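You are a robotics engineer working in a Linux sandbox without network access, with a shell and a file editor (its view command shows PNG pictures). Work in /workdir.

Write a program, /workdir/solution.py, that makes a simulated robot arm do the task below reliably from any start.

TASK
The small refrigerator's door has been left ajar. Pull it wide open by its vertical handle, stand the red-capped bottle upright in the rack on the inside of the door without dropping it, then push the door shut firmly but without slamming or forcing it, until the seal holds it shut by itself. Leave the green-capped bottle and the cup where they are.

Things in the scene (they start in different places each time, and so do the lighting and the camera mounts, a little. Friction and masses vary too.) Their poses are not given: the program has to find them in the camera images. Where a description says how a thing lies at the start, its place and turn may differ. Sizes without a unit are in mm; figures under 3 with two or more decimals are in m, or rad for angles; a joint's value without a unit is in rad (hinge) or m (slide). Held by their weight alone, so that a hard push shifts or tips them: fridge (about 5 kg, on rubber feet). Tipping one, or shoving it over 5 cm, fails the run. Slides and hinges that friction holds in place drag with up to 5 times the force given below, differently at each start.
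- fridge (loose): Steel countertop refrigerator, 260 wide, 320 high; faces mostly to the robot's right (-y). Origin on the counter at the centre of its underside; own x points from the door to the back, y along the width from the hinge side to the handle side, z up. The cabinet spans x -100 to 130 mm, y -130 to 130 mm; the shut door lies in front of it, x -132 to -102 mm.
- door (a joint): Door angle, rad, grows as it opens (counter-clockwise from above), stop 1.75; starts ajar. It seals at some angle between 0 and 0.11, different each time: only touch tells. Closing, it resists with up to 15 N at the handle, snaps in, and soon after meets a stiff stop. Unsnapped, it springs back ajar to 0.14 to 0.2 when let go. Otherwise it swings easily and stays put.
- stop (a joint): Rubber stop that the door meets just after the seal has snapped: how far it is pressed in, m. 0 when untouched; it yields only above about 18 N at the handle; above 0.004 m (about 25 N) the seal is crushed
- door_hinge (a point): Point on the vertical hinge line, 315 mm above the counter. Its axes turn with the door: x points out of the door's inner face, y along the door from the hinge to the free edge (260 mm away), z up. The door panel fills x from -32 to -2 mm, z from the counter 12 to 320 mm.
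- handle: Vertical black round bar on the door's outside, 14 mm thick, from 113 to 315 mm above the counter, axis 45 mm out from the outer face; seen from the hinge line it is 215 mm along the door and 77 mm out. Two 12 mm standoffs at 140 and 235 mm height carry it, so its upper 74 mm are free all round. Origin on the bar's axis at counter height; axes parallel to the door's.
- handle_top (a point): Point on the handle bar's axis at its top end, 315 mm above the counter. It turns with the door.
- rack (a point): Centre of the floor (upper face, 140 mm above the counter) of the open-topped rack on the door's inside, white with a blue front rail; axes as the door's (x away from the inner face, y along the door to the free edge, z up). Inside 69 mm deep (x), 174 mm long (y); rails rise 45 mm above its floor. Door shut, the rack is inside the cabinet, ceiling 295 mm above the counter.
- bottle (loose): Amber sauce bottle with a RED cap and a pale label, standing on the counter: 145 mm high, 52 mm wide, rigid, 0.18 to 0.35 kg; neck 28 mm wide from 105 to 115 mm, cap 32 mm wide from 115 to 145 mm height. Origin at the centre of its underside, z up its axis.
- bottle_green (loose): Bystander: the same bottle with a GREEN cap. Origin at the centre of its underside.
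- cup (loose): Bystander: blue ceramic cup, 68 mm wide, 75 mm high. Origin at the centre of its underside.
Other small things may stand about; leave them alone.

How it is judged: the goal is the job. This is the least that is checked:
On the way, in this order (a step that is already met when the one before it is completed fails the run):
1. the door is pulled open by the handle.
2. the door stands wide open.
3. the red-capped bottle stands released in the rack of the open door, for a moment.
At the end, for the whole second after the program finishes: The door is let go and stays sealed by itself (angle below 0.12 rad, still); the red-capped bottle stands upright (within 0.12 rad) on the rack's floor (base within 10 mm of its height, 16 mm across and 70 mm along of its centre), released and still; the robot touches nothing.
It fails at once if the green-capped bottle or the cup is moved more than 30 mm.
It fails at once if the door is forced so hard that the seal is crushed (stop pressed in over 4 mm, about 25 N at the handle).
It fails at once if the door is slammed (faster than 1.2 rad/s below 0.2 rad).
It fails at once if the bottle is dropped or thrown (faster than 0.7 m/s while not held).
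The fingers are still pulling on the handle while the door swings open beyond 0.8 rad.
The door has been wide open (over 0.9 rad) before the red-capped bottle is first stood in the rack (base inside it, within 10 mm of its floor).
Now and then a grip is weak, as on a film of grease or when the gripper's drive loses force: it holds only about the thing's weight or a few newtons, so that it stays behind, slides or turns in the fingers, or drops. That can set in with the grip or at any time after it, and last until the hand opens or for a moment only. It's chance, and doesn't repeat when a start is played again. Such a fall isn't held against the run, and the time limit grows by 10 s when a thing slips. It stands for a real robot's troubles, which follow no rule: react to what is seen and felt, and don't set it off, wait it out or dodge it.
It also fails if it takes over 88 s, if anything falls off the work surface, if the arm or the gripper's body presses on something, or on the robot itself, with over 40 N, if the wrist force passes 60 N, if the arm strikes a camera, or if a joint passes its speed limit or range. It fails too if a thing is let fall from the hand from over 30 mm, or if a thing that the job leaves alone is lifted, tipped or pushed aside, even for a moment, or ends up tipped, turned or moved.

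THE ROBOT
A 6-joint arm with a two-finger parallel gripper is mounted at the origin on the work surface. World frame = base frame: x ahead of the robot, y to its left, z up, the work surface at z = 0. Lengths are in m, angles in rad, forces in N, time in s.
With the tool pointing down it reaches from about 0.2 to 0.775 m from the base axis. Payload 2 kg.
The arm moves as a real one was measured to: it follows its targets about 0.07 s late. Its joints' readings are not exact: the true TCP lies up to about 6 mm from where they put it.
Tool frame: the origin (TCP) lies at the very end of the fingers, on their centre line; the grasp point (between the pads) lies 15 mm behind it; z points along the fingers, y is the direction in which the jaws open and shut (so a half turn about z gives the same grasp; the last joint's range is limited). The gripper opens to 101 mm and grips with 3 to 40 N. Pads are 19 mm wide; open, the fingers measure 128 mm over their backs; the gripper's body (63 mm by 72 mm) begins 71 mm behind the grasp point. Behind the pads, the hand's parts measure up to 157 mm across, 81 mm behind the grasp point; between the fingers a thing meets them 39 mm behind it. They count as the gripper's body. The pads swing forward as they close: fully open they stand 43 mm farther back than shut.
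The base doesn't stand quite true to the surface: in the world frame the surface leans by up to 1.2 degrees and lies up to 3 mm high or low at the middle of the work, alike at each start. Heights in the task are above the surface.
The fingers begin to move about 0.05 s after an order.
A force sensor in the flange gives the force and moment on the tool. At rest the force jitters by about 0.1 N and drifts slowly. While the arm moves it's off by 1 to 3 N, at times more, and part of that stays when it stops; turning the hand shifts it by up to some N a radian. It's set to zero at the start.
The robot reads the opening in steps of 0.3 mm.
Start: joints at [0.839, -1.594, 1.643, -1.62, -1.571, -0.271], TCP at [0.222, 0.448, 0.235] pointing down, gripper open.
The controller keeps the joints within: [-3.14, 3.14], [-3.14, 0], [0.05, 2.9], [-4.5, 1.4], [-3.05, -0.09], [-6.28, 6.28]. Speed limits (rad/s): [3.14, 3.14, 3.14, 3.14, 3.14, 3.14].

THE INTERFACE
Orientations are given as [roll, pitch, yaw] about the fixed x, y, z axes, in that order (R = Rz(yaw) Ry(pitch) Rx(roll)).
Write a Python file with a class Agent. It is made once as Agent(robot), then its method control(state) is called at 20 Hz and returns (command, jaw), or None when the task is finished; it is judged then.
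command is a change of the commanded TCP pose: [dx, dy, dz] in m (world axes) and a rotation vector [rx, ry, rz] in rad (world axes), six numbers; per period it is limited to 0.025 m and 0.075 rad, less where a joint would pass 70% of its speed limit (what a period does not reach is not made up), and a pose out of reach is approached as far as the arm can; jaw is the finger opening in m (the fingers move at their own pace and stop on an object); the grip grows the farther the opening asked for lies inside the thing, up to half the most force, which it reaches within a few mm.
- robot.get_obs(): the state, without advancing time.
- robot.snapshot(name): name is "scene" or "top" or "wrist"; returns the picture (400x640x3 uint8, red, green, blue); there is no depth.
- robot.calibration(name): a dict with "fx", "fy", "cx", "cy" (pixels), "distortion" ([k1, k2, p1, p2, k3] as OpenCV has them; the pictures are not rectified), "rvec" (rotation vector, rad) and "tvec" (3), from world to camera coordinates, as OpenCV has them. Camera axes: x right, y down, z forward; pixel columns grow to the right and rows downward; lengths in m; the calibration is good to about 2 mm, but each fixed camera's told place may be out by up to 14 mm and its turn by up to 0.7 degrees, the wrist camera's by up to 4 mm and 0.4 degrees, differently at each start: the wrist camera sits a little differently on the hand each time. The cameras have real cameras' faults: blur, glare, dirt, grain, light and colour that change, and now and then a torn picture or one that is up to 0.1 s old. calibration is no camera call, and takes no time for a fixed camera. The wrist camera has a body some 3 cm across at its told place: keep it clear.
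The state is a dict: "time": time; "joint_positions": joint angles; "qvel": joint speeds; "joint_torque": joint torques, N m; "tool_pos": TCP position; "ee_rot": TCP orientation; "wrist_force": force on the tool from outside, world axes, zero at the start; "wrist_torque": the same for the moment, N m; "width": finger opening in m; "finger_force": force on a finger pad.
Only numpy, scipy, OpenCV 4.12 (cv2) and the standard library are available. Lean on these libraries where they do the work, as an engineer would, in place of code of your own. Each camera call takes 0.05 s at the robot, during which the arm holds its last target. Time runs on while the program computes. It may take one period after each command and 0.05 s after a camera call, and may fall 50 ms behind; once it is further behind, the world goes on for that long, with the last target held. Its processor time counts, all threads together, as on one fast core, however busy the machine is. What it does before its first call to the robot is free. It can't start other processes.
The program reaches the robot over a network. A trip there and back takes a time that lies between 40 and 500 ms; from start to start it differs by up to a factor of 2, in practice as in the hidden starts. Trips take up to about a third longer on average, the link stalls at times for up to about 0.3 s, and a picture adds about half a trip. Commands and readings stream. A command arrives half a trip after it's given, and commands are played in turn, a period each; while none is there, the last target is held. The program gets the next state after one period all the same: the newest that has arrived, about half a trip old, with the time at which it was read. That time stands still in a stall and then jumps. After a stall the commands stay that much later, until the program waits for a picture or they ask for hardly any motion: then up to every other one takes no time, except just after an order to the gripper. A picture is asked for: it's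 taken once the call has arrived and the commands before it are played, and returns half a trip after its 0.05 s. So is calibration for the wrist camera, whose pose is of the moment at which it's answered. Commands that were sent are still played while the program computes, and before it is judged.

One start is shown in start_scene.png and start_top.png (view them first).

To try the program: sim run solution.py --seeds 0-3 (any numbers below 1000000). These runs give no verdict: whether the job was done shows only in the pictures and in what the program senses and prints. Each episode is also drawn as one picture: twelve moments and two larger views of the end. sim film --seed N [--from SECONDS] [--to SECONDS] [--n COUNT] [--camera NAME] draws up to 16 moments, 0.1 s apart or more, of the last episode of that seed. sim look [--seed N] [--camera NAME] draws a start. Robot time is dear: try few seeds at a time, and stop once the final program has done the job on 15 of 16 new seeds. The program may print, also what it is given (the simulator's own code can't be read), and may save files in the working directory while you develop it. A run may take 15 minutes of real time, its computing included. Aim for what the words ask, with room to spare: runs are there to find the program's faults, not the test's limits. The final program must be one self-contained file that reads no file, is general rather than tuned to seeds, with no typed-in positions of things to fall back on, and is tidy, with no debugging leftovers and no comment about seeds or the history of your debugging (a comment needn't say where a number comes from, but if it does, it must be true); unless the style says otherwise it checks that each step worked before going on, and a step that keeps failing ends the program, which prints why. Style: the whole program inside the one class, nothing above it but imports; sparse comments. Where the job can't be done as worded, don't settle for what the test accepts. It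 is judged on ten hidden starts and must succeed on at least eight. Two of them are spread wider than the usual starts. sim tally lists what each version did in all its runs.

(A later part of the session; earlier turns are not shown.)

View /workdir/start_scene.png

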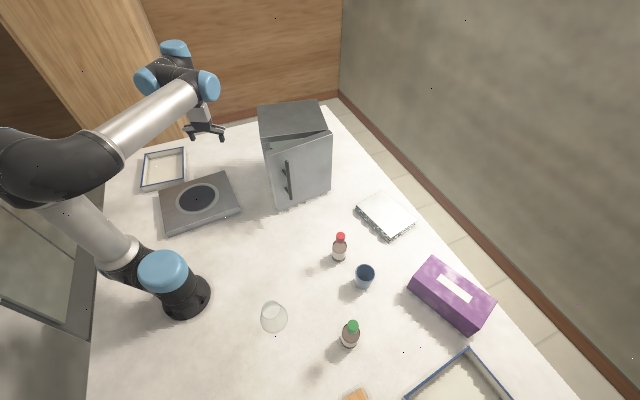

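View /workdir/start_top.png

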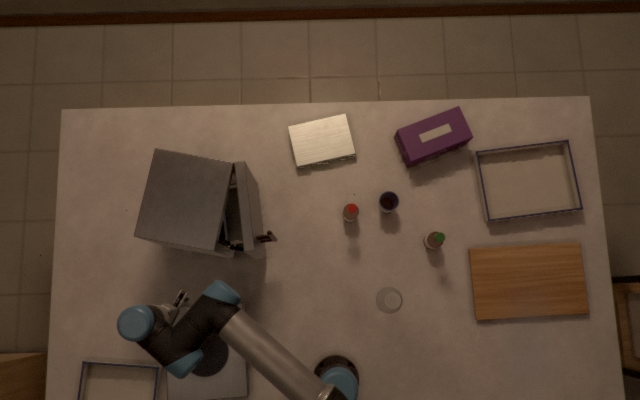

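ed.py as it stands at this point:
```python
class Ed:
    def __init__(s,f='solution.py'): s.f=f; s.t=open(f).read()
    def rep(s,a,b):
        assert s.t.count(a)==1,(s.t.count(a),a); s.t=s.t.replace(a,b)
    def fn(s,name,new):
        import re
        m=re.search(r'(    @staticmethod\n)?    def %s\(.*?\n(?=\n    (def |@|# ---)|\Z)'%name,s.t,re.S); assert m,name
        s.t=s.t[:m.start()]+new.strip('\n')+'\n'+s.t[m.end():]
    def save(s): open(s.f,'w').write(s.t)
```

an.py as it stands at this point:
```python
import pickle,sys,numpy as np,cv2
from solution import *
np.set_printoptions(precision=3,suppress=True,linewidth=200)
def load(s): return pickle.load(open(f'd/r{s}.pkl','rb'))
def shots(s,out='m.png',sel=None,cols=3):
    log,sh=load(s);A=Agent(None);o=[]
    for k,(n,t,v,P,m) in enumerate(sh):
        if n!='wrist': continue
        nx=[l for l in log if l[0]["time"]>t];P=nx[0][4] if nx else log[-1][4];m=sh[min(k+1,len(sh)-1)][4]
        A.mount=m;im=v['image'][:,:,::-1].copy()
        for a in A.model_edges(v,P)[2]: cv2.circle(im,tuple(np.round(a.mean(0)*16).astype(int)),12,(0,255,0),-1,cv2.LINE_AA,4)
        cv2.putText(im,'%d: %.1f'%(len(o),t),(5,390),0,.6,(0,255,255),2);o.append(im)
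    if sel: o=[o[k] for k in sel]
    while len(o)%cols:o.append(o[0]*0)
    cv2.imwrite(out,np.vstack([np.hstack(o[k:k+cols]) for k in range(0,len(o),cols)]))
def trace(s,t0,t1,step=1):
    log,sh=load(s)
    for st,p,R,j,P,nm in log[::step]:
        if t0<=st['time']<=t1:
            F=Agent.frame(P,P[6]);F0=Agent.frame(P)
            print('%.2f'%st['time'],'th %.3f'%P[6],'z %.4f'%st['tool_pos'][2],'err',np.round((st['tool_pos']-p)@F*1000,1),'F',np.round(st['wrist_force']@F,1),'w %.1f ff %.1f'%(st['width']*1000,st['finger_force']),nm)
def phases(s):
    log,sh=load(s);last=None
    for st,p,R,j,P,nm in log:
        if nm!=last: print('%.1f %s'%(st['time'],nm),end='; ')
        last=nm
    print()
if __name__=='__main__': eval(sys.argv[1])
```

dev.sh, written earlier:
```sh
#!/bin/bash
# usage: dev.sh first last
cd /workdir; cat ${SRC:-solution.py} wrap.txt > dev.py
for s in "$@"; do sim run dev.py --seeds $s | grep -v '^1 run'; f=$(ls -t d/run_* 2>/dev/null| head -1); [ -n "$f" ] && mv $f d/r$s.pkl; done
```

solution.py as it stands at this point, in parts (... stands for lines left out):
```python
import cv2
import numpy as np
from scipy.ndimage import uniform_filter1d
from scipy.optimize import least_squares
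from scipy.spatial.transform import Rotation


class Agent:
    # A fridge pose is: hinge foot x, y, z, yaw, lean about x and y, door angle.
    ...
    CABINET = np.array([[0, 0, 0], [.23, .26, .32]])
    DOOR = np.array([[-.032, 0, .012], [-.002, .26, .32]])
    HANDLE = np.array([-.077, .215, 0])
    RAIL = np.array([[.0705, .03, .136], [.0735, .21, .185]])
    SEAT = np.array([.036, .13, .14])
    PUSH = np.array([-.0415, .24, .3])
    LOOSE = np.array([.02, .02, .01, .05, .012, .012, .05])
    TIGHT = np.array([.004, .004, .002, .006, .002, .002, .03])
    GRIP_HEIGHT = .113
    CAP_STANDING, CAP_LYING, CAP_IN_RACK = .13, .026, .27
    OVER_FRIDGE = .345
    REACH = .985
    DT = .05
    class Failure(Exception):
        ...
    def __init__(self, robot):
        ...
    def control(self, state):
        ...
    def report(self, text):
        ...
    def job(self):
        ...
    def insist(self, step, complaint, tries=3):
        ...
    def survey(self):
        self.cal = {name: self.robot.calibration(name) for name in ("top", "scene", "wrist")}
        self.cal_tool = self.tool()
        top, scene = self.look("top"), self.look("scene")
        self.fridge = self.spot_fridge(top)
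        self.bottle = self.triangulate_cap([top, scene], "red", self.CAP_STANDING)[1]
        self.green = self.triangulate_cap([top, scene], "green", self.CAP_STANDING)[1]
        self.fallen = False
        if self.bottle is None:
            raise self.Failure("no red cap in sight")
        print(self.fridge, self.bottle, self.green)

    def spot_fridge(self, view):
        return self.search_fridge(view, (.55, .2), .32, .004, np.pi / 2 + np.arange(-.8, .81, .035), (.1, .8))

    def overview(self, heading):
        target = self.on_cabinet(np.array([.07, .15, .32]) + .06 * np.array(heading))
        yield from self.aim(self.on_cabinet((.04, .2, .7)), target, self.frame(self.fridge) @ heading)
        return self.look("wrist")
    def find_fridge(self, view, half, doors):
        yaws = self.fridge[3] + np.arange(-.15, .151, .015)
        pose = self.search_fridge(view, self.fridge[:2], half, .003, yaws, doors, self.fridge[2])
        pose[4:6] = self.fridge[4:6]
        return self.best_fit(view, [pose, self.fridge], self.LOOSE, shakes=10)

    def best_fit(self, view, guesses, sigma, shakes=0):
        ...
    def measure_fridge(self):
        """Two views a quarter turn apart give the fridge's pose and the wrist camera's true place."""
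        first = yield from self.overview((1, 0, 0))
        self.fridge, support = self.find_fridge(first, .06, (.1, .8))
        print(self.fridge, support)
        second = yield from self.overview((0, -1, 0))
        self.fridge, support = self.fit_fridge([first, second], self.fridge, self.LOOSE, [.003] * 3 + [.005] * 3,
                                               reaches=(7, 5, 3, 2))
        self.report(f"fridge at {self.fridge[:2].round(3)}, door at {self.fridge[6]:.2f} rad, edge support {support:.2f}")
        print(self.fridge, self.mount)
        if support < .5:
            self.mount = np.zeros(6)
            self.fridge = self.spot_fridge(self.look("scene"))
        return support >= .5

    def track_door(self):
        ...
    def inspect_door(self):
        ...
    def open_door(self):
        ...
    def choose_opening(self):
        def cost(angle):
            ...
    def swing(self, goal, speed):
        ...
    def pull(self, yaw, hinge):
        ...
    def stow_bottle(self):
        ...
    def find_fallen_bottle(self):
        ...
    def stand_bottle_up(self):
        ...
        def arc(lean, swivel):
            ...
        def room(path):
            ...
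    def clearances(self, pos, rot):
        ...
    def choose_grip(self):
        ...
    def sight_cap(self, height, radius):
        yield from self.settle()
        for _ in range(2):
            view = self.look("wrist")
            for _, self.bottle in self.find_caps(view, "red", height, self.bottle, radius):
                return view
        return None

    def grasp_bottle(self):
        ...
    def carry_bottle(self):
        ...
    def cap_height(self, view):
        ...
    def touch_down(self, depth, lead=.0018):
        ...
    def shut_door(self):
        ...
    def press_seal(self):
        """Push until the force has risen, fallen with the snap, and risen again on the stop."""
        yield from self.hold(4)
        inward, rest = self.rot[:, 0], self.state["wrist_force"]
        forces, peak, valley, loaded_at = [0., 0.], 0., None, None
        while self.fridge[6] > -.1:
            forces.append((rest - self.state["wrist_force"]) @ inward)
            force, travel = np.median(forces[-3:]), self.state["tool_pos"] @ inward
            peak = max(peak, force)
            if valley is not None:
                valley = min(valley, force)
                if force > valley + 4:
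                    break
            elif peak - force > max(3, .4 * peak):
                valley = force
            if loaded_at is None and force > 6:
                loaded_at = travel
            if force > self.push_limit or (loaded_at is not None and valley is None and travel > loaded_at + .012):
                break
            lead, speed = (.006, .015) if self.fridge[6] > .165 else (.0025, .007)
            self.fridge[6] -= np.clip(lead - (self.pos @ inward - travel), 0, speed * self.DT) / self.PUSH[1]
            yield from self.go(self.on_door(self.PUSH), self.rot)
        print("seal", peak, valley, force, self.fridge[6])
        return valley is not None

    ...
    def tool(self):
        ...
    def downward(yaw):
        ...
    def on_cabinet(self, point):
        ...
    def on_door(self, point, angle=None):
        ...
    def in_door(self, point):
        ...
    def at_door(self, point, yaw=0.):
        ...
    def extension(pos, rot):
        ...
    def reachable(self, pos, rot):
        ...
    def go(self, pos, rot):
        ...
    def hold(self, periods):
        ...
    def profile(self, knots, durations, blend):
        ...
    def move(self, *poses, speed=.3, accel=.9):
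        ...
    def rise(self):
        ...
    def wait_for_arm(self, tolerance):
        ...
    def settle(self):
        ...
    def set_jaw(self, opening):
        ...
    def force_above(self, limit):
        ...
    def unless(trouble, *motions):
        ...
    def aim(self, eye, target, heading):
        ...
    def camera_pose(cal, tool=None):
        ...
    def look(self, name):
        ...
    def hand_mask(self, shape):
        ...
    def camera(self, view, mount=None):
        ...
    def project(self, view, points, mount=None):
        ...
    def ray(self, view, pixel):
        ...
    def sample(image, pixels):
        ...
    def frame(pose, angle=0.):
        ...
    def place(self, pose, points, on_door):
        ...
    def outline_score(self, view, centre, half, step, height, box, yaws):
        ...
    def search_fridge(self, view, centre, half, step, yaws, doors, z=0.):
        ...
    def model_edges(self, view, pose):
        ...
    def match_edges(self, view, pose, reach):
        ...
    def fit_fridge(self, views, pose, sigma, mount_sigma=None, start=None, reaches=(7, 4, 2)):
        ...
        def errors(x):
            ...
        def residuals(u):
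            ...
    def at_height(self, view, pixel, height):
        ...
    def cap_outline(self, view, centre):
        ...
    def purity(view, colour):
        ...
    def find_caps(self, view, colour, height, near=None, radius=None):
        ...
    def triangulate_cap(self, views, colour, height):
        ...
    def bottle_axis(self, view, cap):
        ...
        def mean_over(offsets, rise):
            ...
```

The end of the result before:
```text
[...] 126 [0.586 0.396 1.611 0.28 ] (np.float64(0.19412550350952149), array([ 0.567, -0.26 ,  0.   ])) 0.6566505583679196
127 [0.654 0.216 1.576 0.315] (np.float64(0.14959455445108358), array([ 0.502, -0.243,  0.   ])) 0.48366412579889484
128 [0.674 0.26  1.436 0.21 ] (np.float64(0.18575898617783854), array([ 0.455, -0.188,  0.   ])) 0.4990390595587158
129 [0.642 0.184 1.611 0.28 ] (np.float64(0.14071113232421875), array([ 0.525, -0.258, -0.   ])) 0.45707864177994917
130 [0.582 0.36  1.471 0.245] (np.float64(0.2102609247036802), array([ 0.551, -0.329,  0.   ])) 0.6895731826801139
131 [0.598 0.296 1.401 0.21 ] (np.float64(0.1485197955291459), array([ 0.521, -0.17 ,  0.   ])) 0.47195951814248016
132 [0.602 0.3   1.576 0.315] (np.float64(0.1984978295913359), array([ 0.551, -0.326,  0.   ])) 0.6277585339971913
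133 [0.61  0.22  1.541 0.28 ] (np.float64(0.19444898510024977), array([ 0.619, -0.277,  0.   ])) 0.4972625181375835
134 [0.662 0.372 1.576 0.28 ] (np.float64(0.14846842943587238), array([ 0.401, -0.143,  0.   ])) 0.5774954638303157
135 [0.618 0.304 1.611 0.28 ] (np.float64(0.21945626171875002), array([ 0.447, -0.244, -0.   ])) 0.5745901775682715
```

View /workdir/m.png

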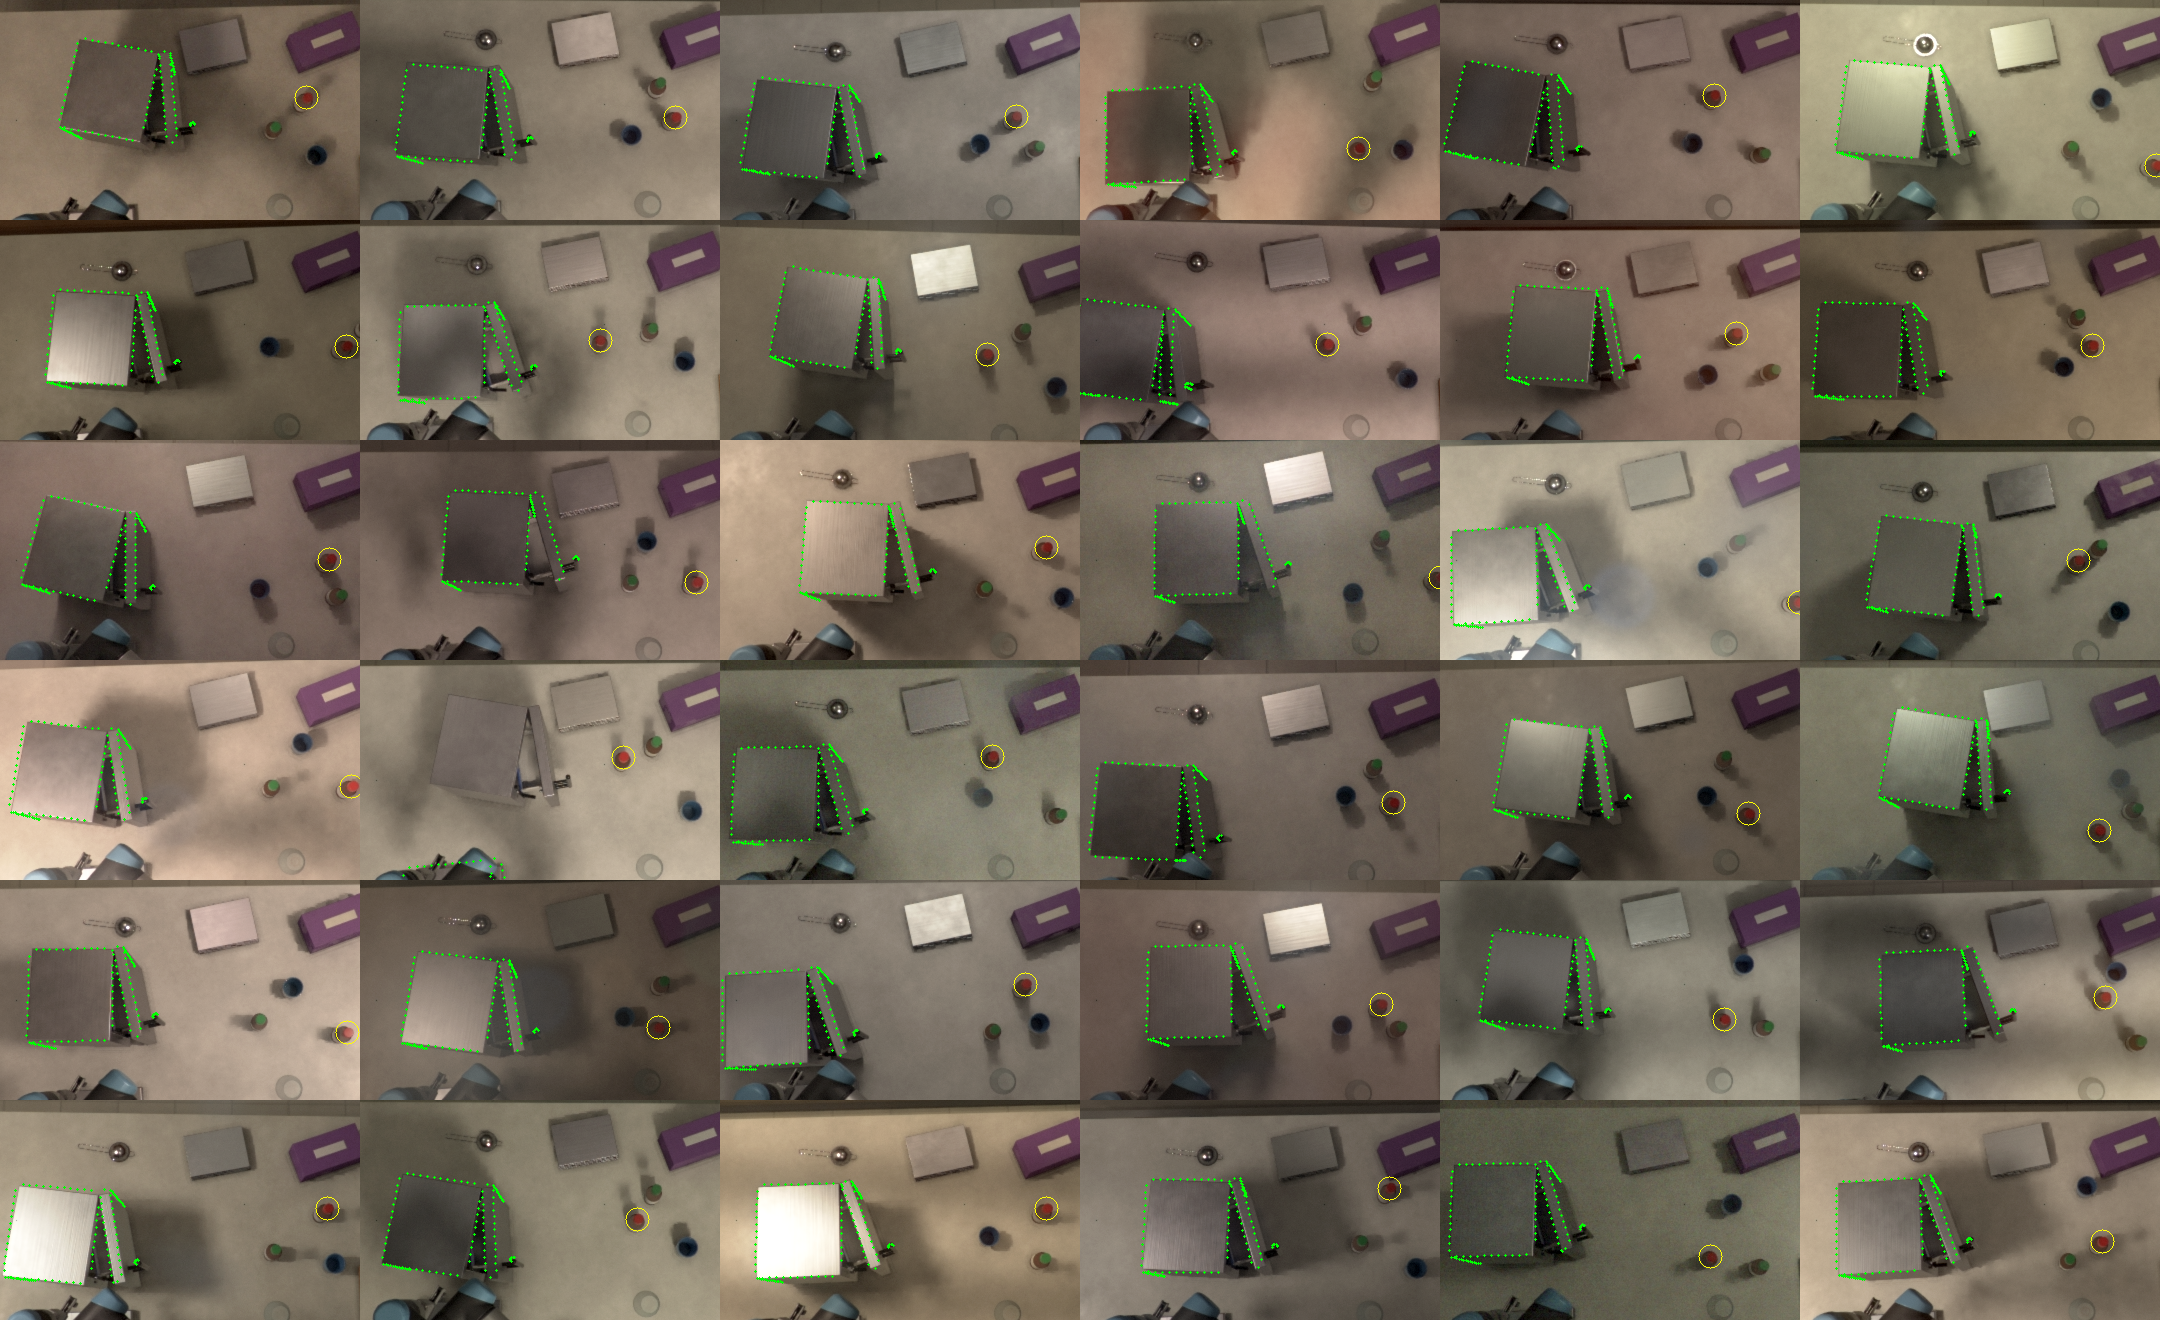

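```bash
cd /workdir; python3 - <<'E'
from ed import *
e=Ed()
e.fn('search_fridge','''
    def search_fridge(self, views, centre, half, step, yaws, doors, z=0.):
        """The pose whose top outline the views support most; several views may disagree by a few cells."""
        turn = yaws[1] - yaws[0]
        low, high = round(doors[0] / turn), round(doors[1] / turn)
        headings, span = yaws[0] + turn * np.arange(low, len(yaws) + high), high - low + 1
        total = 0
        for view in views:
            cabinet = self.outline_score(view, centre, half, step, z + .32, self.CABINET, yaws)
            door = self.outline_score(view, centre, half, step, z + .32, self.DOOR, headings)
            score = np.array([cabinet[k] + door[k:k + span].max(0) for k in range(len(yaws))])
            total = total + (score if len(views) == 1 else maximum_filter(score, (3, 9, 9)) + .1 * score)
        k, i, j = np.unravel_index(total.argmax(), total.shape)
        angle = (low + door[k:k + span, i, j].argmax()) * turn
        m = total.shape[1] // 2
        return np.array([centre[0] + (j - m) * step, centre[1] + (i - m) * step, z, yaws[k], 0, 0, angle])
''')
e.rep("import uniform_filter1d","import maximum_filter, uniform_filter1d")
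e.rep("""    def spot_fridge(self, view):
        return self.search_fridge(view, (.55, .2), .32,""","""    def spot_fridge(self, views):
        return self.search_fridge(views, (.6, .2), .3,""")
e.rep("self.spot_fridge(top)","self.spot_fridge([top, scene])")
e.rep('self.spot_fridge(self.look("scene"))','self.spot_fridge([first, second, self.look("scene")])')
e.rep("self.search_fridge(view, self.fridge[:2]","self.search_fridge([view], self.fridge[:2]")
e.rep("""            for _, self.bottle in self.find_caps(view, "red", height, self.bottle, radius):
                return view
""","""            caps = self.find_caps(view, "red", height, self.bottle, radius)
            if caps:
                self.bottle = caps[0][1]
                return view
""")
e.rep("np.clip(lead - (self.pos @ inward - travel), 0, speed * self.DT)","np.clip(lead - (self.pos @ inward - travel), .00003, speed * self.DT)")
e.save()
E
cat > lag.txt <<'E'

Logged = Agent
class Agent(Logged):
    """Adds 0.4 s to every round trip."""
    q = None; idle = 0
    def control(s, st):
        s.q = (s.q or []) + [st]
        if s.idle: s.idle -= 1; return np.zeros(6), s.jaw
        return super().control(s.q[-9] if len(s.q) > 8 else s.q[0])
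    def look(s, name):
        s.idle += 12
        return super().look(name)
E
./dev.sh 2 119 117; cat solution.py wrap.txt lag.txt > dev.py; sim run dev.py --seeds 123; mv d/run_* d/r123.pkl; python3 an.py "phases(123)"
```

```text
seed 2: ran (46.45 s, 1.21 s of it while the program computed)
  peaks (forces smoothed over 0.04 s; joint_speed as a share of its limit): {'wrist_N': 12.28, 'joint_speed': 0.53}
  printed:
    [0.696  0.176  0.     1.3658 0.     0.     0.21  ] [ 0.5575 -0.1166  0.    ] [ 0.4337 -0.2637  0.    ]
    [ 0.6856  0.1621 -0.0018  1.3961 -0.0161 -0.0052  0.2393] 0.957801860430717
      5.3 s  fridge at [0.683 0.162], door at 0.24 rad, edge support 0.88
    [ 0.6832  0.1623 -0.0008  1.3942 -0.0286 -0.0049  0.2413] [ 0.002  -0.0011  0.0004  0.004   0.0027  0.001 ]
    track [ 0.6788  0.1634 -0.0012  1.3926 -0.0276 -0.0054  0.2432] 0.6077331425526433
    grip 0.013717 5.609924867749214
    give 4.798462081177135e-07 2.366073455403222
    track [ 0.6794  0.1603  0.0002  1.4005 -0.0278 -0.0055  1.5991] 0.7490743638813419
     16.2 s  door at 1.60 rad
    grip room 0.013828504466057469
    grip room 0.026101917077995113
    hover [ 0.6782  0.161   0.0007  1.3994 -0.0279 -0.0054  1.5937] 0.8814662912348743 0.002680846513552649
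    touch [-0.0002  0.     -0.0007]
    track [ 0.6793  0.1601  0.0012  1.4031 -0.028  -0.0055  1.5838] 0.8379933670475328
     30.2 s  cap seen -4 mm across and 1 mm along from its place in the rack
    seal 8.112919926373257 1.668741080598605 6.699485901147772 0.04188839233088636
     44.8 s  snap felt, door at 0.070 rad, edge support 0.89
    [ 0.6829  0.1617 -0.0009  1.3931 -0.0299 -0.004   0.0703]
     44.8 s  done
seed 2 drawn, picture: /workdir/pics/film_22_2.png
seed 119: ran (54.61 s, 1.18 s of it while the program computed)
  peaks (forces smoothed over 0.04 s; joint_speed as a share of its limit): {'wrist_N': 8.9, 'joint_speed': 0.5}
  printed:
    [0.704  0.192  0.     1.4358 0.     0.     0.35  ] [ 0.59   -0.0906 -0.    ] [ 0.6397 -0.2005 -0.    ]
    [ 0.707   0.176  -0.0011  1.4071 -0.0154  0.0018  0.3503] 0.9163580845480804
      5.5 s  fridge at [0.704 0.18 ], door at 0.35 rad, edge support 0.94
    [ 0.7038  0.1801 -0.0001  1.4084 -0.0221  0.0048  0.3469] [ 0.0032 -0.0022  0.0006  0.002   0.0052  0.0005]
    track [ 0.7031  0.18   -0.0003  1.4095 -0.0212  0.0047  0.3373] 0.7464546856094636
    grip 0.013717 4.905492961406708
    give 0.0 -2.047461180765145
    track [ 0.7014  0.1796 -0.0036  1.4061 -0.0209  0.0037  1.4931] 0.9124058280737197
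     16.6 s  door at 1.49 rad
    grip room 0.0026911208152512675
    grip room 0.010983344058742892
    trouble
     21.9 s  the bottle slipped out
    track [ 0.7009  0.1787 -0.0028  1.4025 -0.0213  0.0031  1.5037] 0.9033138968806356
    (np.float64(0.3781577838955017), array([ 0.5919, -0.1053,  0.0036])) (np.float64(0.21818970779992872), array([ 0.5873, -0.1438,  0.0044]))
    grip room 0.012972497240749337
    grip room 0.011035135934770138
    hover [ 0.7009  0.1791 -0.0026  1.403  -0.0214  0.0031  1.5021] 0.6666666666666666 0.0007915501782903706
    touch [-0.      0.      0.0038]
    track [ 0.7007  0.1783 -0.0026  1.3998 -0.0215  0.0026  1.5088] 0.9165462177985465
     38.7 s  cap seen -2 mm across and 2 mm along from its place in the rack
    seal 7.18167164063871 -0.4946655224635552 3.969439211286807 0.017105006980876213
     53.1 s  snap felt, door at 0.019 rad, edge support 1.00
    [ 0.7035  0.1816 -0.0007  1.4113 -0.0169  0.0067  0.0194]
     53.1 s  done
seed 119 drawn, picture: /workdir/pics/film_23_119.png
seed 117: ran (48.05 s, 1.09 s of it while the program computed)
  peaks (forces smoothed over 0.04 s; joint_speed as a share of its limit): {'wrist_N': 11.68, 'joint_speed': 0.5}
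  printed:
    [0.608  0.208  0.     1.4708 0.     0.     0.28  ] [ 0.5282 -0.1536 -0.    ] [ 0.5801 -0.2287 -0.    ]
    [ 0.6189  0.2008 -0.0068  1.4711 -0.0025  0.0004  0.2312] 0.8956243837556034
      5.8 s  fridge at [0.615 0.198], door at 0.23 rad, edge support 0.84
    [ 0.6154  0.1984 -0.008   1.471  -0.0054  0.0036  0.2323] [-0.0013 -0.0011 -0.0003  0.0032 -0.001   0.0005]
    track [ 0.6085  0.2003 -0.0077  1.4724 -0.0056  0.0036  0.2343] 0.7715699751585147
    grip 0.013717 5.616934597492218
    give 0.00039379311218944906 -1.5578418805548555
    track [ 0.6109  0.1954 -0.0063  1.4749 -0.0059  0.0031  1.5856] 0.7239715673634564
     17.0 s  door at 1.59 rad
    grip room 0.03920597856371741
    grip room 0.03829457056312814
    hover [ 0.6107  0.1966 -0.0058  1.4747 -0.0059  0.0032  1.5857] 0.8571428571428571 0.0012227915615857336
    touch [-0.      0.     -0.0029]
    track [ 0.6115  0.1952 -0.0061  1.4772 -0.0061  0.0021  1.5821] 0.7101930005758034
     31.3 s  cap seen 3 mm across and -0 mm along from its place in the rack
    seal 7.29738787782332 -1.2811111590441042 3.8236852941125066 0.007314913916989091
     46.6 s  snap felt, door at 0.031 rad, edge support 0.94
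    [ 0.6144  0.1986 -0.0089  1.4736 -0.0053  0.0078  0.0314]
     46.6 s  done
seed 117 drawn, picture: /workdir/pics/film_24_117.png
seed 123: ran (69.48 s, 1.1 s of it while the program computed)
  peaks (forces smoothed over 0.04 s; joint_speed as a share of its limit): {'wrist_N': 12.47, 'joint_speed': 0.5}
  printed:
    [0.676  0.16   0.     1.4008 0.     0.     0.245 ] [ 0.3745 -0.2273  0.    ] [ 0.4487 -0.3499  0.    ]
    [ 0.6706  0.1495 -0.0034  1.4272 -0.0019  0.0032  0.2604] 0.9027783966403138
      8.0 s  fridge at [0.667 0.149], door at 0.26 rad, edge support 0.92
    [ 0.667   0.1486 -0.0041  1.4271 -0.0081  0.0129  0.2578] [ 0.0003 -0.0003 -0.      0.0023  0.0011  0.0004]
    track [ 0.6616  0.1512 -0.0036  1.4265 -0.0075  0.0128  0.2528] 0.7640349068608817
    grip 0.013717 5.0950026512146
    give 0.0036252549399913942 4.254153893165666
    track [ 0.6636  0.1477 -0.0057  1.428  -0.0072  0.0119  1.4113] 0.6564360161859606
     22.7 s  door at 1.41 rad
    grip room 0.07559356410279328
    grip room 0.07747748328166355
    hover [ 0.665   0.1481 -0.0045  1.4275 -0.007   0.0122  1.3982] 0.6428571428571429 0.0
    touch [-0.     -0.      0.0003]
    track [ 0.6639  0.1481 -0.0066  1.4277 -0.0068  0.0114  1.4113] 0.6650405505747639
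     49.3 s  cap seen 2 mm across and 0 mm along from its place in the rack
    seal 7.686092603268893 1.5132455086285135 6.020573497596156 0.06736570271419717
     67.9 s  snap felt, door at 0.083 rad, edge support 0.96
    [ 0.6663  0.1477 -0.005   1.4253 -0.0105  0.0164  0.0832]
     67.9 s  done
seed 123 drawn, picture: /workdir/pics/film_25_123.png
1 run
0.0 rise/move/go; 2.2 insist/measure_fridge/overview/aim/move/go; 3.7 insist/measure_fridge/overview/aim/settle/wait_for_arm/hold; 4.3 insist/measure_fridge/overview/aim/move/go; 6.7 insist/measure_fridge/overview/aim/settle/wait_for_arm/hold; 7.4 insist/open_door/move/go; 9.5 insist/open_door/settle/wait_for_arm/hold; 10.1 insist/open_door/move/go; 11.3 insist/open_door/settle/wait_for_arm/hold; 11.8 insist/open_door/unless; 13.2 insist/open_door/set_jaw/hold; 14.3 insist/open_door/unless; 18.0 insist/open_door/wait_for_arm/hold; 18.5 insist/open_door/set_jaw/hold; 19.4 insist/open_door/rise/move/go; 19.9 insist/open_door/inspect_door/move/go; 21.5 insist/open_door/inspect_door/settle/wait_for_arm/hold; 22.1 insist/stow_bottle/grasp_bottle/move/go; 24.5 insist/stow_bottle/grasp_bottle/sight_cap/settle/wait_for_arm/hold; 25.1 insist/stow_bottle/grasp_bottle/move/go; 27.0 insist/stow_bottle/grasp_bottle/sight_cap/settle/wait_for_arm/hold; 27.6 insist/stow_bottle/grasp_bottle/unless; 29.9 insist/stow_bottle/grasp_bottle/set_jaw/hold; 30.8 insist/stow_bottle/unless; 45.9 insist/stow_bottle/set_jaw/hold; 46.8 insist/stow_bottle/rise/move/go; 47.4 insist/stow_bottle/inspect_door/move/go; 48.1 insist/stow_bottle/inspect_door/settle/wait_for_arm/hold; 48.7 insist/shut_door/move/go; 50.3 insist/shut_door/settle/wait_for_arm/hold; 50.8 insist/shut_door/unless; 54.7 insist/shut_door/wait_for_arm/hold; 55.3 insist/shut_door/press_seal/hold; 55.5 insist/shut_door/press_seal/go; 64.3 insist/shut_door/move/go; 65.0 insist/shut_door/overview/aim/move/go; 66.8 insist/shut_door/overview/aim/settle/wait_for_arm/hold; 67.4 ;
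```

```bash
cd /workdir; python3 an.py "trace(119,20.3,22.6,1)" | cut -c1-90; python3 an.py "shots(119,sel=[5,6,7,10,11,12])"; python3 an.py "trace(123,59,65,3)" | cut -c1-90
```

View /workdir/m.png

View /workdir/pics/film_23_119.png

```text
20.32 th 1.493 z 0.1302 err [-0.   0.  14.5] F [9.3 2.  0.5] w 60.0 ff 0.0 insist/stow_bot
20.37 th 1.493 z 0.1268 err [-0.   0.  11.2] F [ 9.1  1.5 -0.3] w 60.0 ff 0.0 insist/stow_
20.42 th 1.493 z 0.1228 err [-0.  -0.   7.2] F [9.7 1.7 0.5] w 60.0 ff 0.0 insist/stow_bot
20.48 th 1.493 z 0.1179 err [ 0.1 -0.   2.2] F [ 9.1  1.9 -0.1] w 60.0 ff 0.0 insist/stow_
20.52 th 1.493 z 0.1161 err [ 0.2 -0.   0.4] F [ 9.2  1.9 -0.5] w 60.0 ff 0.0 insist/stow_
20.57 th 1.493 z 0.1155 err [ 0.2 -0.  -0.2] F [ 9.5  2.  -0.1] w 60.0 ff 0.0 insist/stow_
20.62 th 1.493 z 0.1155 err [ 0.1 -0.  -0.1] F [9.2 1.7 0.6] w 60.0 ff 0.0 insist/stow_bot
20.68 th 1.493 z 0.1156 err [ 0.  -0.  -0.1] F [9.5 1.5 0.4] w 60.0 ff 0.0 insist/stow_bot
20.73 th 1.493 z 0.1156 err [-0. -0. -0.] F [9.4 1.5 0.3] w 58.7 ff 0.0 insist/stow_bottle
20.77 th 1.493 z 0.1156 err [ 0.  0. -0.] F [9.4 1.5 0.2] w 53.0 ff 0.0 insist/stow_bottle
20.83 th 1.493 z 0.1156 err [-0.  0. -0.] F [9.5 1.5 0.1] w 45.6 ff 0.0 insist/stow_bottle
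20.88 th 1.493 z 0.1156 err [ 0.  0. -0.] F [9.4 1.7 0.2] w 40.2 ff 0.0 insist/stow_bottle
20.93 th 1.493 z 0.1156 err [ 0. -0. -0.] F [9.5 1.6 0.3] w 33.8 ff 0.0 insist/stow_bottle
20.98 th 1.493 z 0.1159 err [-0.2  0.   0.2] F [9.  1.4 2.3] w 31.3 ff 18.1 insist/stow_bo
21.02 th 1.493 z 0.1158 err [-0.1  0.   0.2] F [9.4 1.9 2.6] w 31.3 ff 18.2 insist/stow_bo
21.07 th 1.493 z 0.1158 err [-0.1  0.  -1.5] F [9.4 1.8 2.7] w 31.3 ff 18.2 insist/stow_bo
21.52 th 1.493 z 0.1157 err [-0.1 -0.  -4.9] F [9.5 1.8 1.7] w 31.6 ff 9.8 insist/stow_bot
21.57 th 1.493 z 0.1158 err [ 0.  -0.  -9.8] F [ 9.6  1.6 -0.3] w 31.6 ff 9.6 insist/stow_
21.62 th 1.493 z 0.1168 err [  0.2  -0.1 -15.5] F [ 9.8  1.8 -1. ] w 31.6 ff 9.3 insist/st
21.68 th 1.493 z 0.1193 err [  0.3  -0.1 -21.3] F [ 9.9  1.5 -1.4] w 31.6 ff 8.5 insist/st
21.73 th 1.493 z 0.1245 err [  0.3  -0.  -26.2] F [ 7.8  2.  -2.8] w 31.6 ff 9.1 insist/st
21.77 th 1.493 z 0.1296 err [  0.2  -0.  -32.7] F [ 9.3  1.5 -1.5] w 31.3 ff 9.1 insist/st
21.82 th 1.493 z 0.1373 err [  0.2  -0.  -38.3] F [ 9.9  1.7 -2. ] w 30.9 ff 9.1 insist/st
21.88 th 1.493 z 0.1467 err [  0.2  -0.  -44. ] F [ 9.5  0.8 -0.4] w 25.8 ff 0.0 insist/st
21.92 th 1.493 z 0.1558 err [  0.2  -0.  -34.9] F [ 8.6  1.5 -1.2] w 17.5 ff 0.0 insist/st
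21.98 th 1.493 z 0.1727 err [  0.1  -0.  -17.9] F [ 9.9  1.2 -0.6] w 15.0 ff 0.0 insist/st
22.02 th 1.493 z 0.1839 err [-0.2  0.  -6.8] F [9.6 1.3 5. ] w 15.0 ff 0.0 insist/stow_bot
22.07 th 1.493 z 0.1906 err [-0.9  0.1 -0. ] F [9.1 1.9 3.4] w 19.1 ff 0.0 insist/stow_bot
22.12 th 1.493 z 0.1913 err [-0.5  0.1  0.7] F [ 8.9  1.4 -0.2] w 25.2 ff 0.0 insist/stow_
22.18 th 1.493 z 0.1910 err [-0.2  0.   0.4] F [ 8.7  1.3 -0.2] w 31.6 ff 0.0 insist/stow_
22.23 th 1.493 z 0.1907 err [-0.1  0.   0.1] F [ 8.6  1.6 -0.1] w 38.9 ff 0.0 insist/stow_
22.27 th 1.493 z 0.1907 err [-0. -0.  0.] F [8.7 1.5 0. ] w 44.3 ff 0.0 insist/stow_bottle
22.32 th 1.493 z 0.1906 err [-0. -0. -0.] F [8.8 1.7 0.3] w 50.7 ff 0.0 insist/stow_bottle
22.38 th 1.493 z 0.1906 err [-0.  0.  0.] F [8.8 1.5 0.1] w 55.5 ff 0.0 insist/stow_bottle
22.43 th 1.493 z 0.1906 err [ 0. -0. -0.] F [ 8.5  1.6 -0. ] w 55.8 ff 0.0 insist/stow_bot
22.48 th 1.493 z 0.1906 err [-0.  0.  0.] F [8.7 1.7 0.3] w 56.1 ff 0.0 insist/stow_bottle
22.52 th 1.493 z 0.1906 err [ 0.   0.  -2.2] F [ 8.6  1.8 -0.1] w 56.1 ff 0.0 insist/stow_
22.57 th 1.493 z 0.1906 err [-0.   0.  -6.4] F [8.8 1.8 0.2] w 56.1 ff 0.0 insist/stow_bot
59.01 th 0.140 z 0.2964 err [-2.5 -0.6  0. ] F [-4.1 -0.7 -0.4] w 0.0 ff 0.9 insist/shut_d
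59.17 th 0.136 z 0.2963 err [-2.4 -0.5  0. ] F [-3.8 -1.4 -0.7] w 0.0 ff 0.8 insist/shut_d
59.31 th 0.133 z 0.2963 err [-2.5 -0.6  0. ] F [-3.7 -1.4 -0.8] w 0.0 ff 0.8 insist/shut_d
59.47 th 0.131 z 0.2964 err [-2.5 -0.6  0. ] F [-3.6 -0.9 -1. ] w 0.0 ff 0.8 insist/shut_d
59.61 th 0.131 z 0.2963 err [-2.5 -0.6  0. ] F [-3.6 -1.  -1. ] w 0.0 ff 0.9 insist/shut_d
59.77 th 0.128 z 0.2964 err [-2.5 -0.6  0. ] F [-4.1 -1.5 -0.8] w 0.0 ff 0.9 insist/shut_d
59.92 th 0.124 z 0.2964 err [-2.5 -0.6  0. ] F [-3.8 -1.  -1.1] w 0.0 ff 0.9 insist/shut_d
60.06 th 0.122 z 0.2964 err [-2.5 -0.6  0. ] F [-3.7 -1.1 -0.6] w 0.0 ff 0.9 insist/shut_d
60.22 th 0.121 z 0.2964 err [-2.5 -0.6  0. ] F [-4.  -1.2 -0.7] w 0.0 ff 0.9 insist/shut_d
60.36 th 0.119 z 0.2963 err [-2.5 -0.6  0. ] F [-4.3 -1.1 -0.6] w 0.0 ff 0.9 insist/shut_d
60.52 th 0.115 z 0.2964 err [-2.5 -0.6  0. ] F [-4.2 -1.3 -0.8] w 0.0 ff 0.9 insist/shut_d
60.67 th 0.113 z 0.2963 err [-2.5 -0.6  0. ] F [-4.1 -1.1 -1.1] w 0.0 ff 0.9 insist/shut_d
60.82 th 0.112 z 0.2963 err [-2.4 -0.6  0. ] F [-4.2 -1.1 -1.1] w 0.0 ff 0.9 insist/shut_d
60.92 th 0.111 z 0.2964 err [-2.4 -0.6  0. ] F [-4.  -1.3 -1.1] w 0.0 ff 0.9 insist/shut_d
61.12 th 0.107 z 0.2963 err [-2.4 -0.6  0. ] F [-3.7 -1.4 -1.1] w 0.0 ff 0.9 insist/shut_d
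61.27 th 0.104 z 0.2963 err [-2.4 -0.6  0. ] F [-4.5 -1.7 -1.4] w 0.0 ff 1.2 insist/shut_d
61.42 th 0.103 z 0.2964 err [-2.4 -0.6  0.1] F [-4.6 -2.1 -1.3] w 0.0 ff 1.5 insist/shut_d
61.57 th 0.102 z 0.2964 err [-2.4 -0.6  0.1] F [-5.6 -2.1 -1.2] w 0.0 ff 1.9 insist/shut_d
61.72 th 0.100 z 0.2964 err [-2.4 -0.7  0.1] F [-7.2 -2.8 -0.7] w 0.0 ff 2.8 insist/shut_d
61.85 th 0.098 z 0.2964 err [-2.4 -0.7  0.1] F [-8.5 -3.  -0.5] w 0.0 ff 3.4 insist/shut_d
62.02 th 0.097 z 0.2964 err [-2.4 -0.7  0.1] F [-8.7 -3.2 -0.6] w 0.0 ff 3.6 insist/shut_d
62.17 th 0.096 z 0.2964 err [-2.4 -0.7  0.1] F [-9.1 -3.1 -0.7] w 0.0 ff 3.5 insist/shut_d
62.33 th 0.093 z 0.2964 err [-2.4 -0.7  0.1] F [-8.1 -3.3 -0.7] w 0.0 ff 3.1 insist/shut_d
62.47 th 0.091 z 0.2964 err [-2.4 -0.7  0.1] F [-7.5 -2.8 -1.1] w 0.0 ff 2.7 insist/shut_d
62.62 th 0.090 z 0.2963 err [-2.4 -0.7  0.1] F [-7.  -2.7 -1.2] w 0.0 ff 2.6 insist/shut_d
62.77 th 0.088 z 0.2963 err [-2.4 -0.7  0.1] F [-6.7 -2.8 -0.8] w 0.0 ff 2.3 insist/shut_d
62.91 th 0.085 z 0.2963 err [-2.4 -0.7  0. ] F [-5.3 -2.8 -1.2] w 0.0 ff 1.8 insist/shut_d
62.97 th 0.084 z 0.2963 err [-2.5 -0.7  0.1] F [-5.4 -2.7 -1.6] w 0.0 ff 1.7 insist/shut_d
63.23 th 0.082 z 0.2963 err [-2.4 -0.7  0. ] F [-4.9 -2.4 -0.8] w 0.0 ff 1.3 insist/shut_d
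63.36 th 0.080 z 0.2963 err [-2.4 -0.7  0.1] F [-4.7 -2.3 -1.1] w 0.0 ff 1.4 insist/shut_d
63.52 th 0.077 z 0.2963 err [-2.4 -0.6  0.1] F [-4.5 -1.4 -0.4] w 0.0 ff 1.0 insist/shut_d
63.67 th 0.074 z 0.2963 err [-2.4 -0.6  0. ] F [-3.5 -0.7 -0.4] w 0.0 ff 0.7 insist/shut_d
63.82 th 0.072 z 0.2963 err [-2.5 -0.5  0. ] F [-3.  -0.5 -0.6] w 0.0 ff 0.4 insist/shut_d
63.96 th 0.071 z 0.2963 err [-2.5 -0.5  0. ] F [-3.6 -0.8 -0.3] w 0.0 ff 0.7 insist/shut_d
64.12 th 0.068 z 0.2963 err [-2.4 -0.5  0. ] F [-6.3 -1.2  0.5] w 0.0 ff 2.1 insist/shut_d
64.27 th 0.067 z 0.2963 err [1.6 0.1 0.1] F [-8.3 -1.   0.5] w 0.0 ff 3.1 insist/shut_door
64.42 th 0.067 z 0.2964 err [12.7  1.9  0.1] F [-10.5  -1.2   0.4] w 0.0 ff 4.1 insist/shu
64.57 th 0.067 z 0.2964 err [ 12.9   2.  -13.8] F [-12.1  -1.5   0.8] w 0.0 ff 4.9 insist/
64.72 th 0.067 z 0.2964 err [ 13.2   2.  -44.4] F [-13.8  -1.8   0.9] w 0.0 ff 5.9 insist/
64.87 th 0.067 z 0.2963 err [ 10.1   1.6 -59.6] F [-1.7  0.4 -0.7] w 0.0 ff 0.0 insist/shu
```

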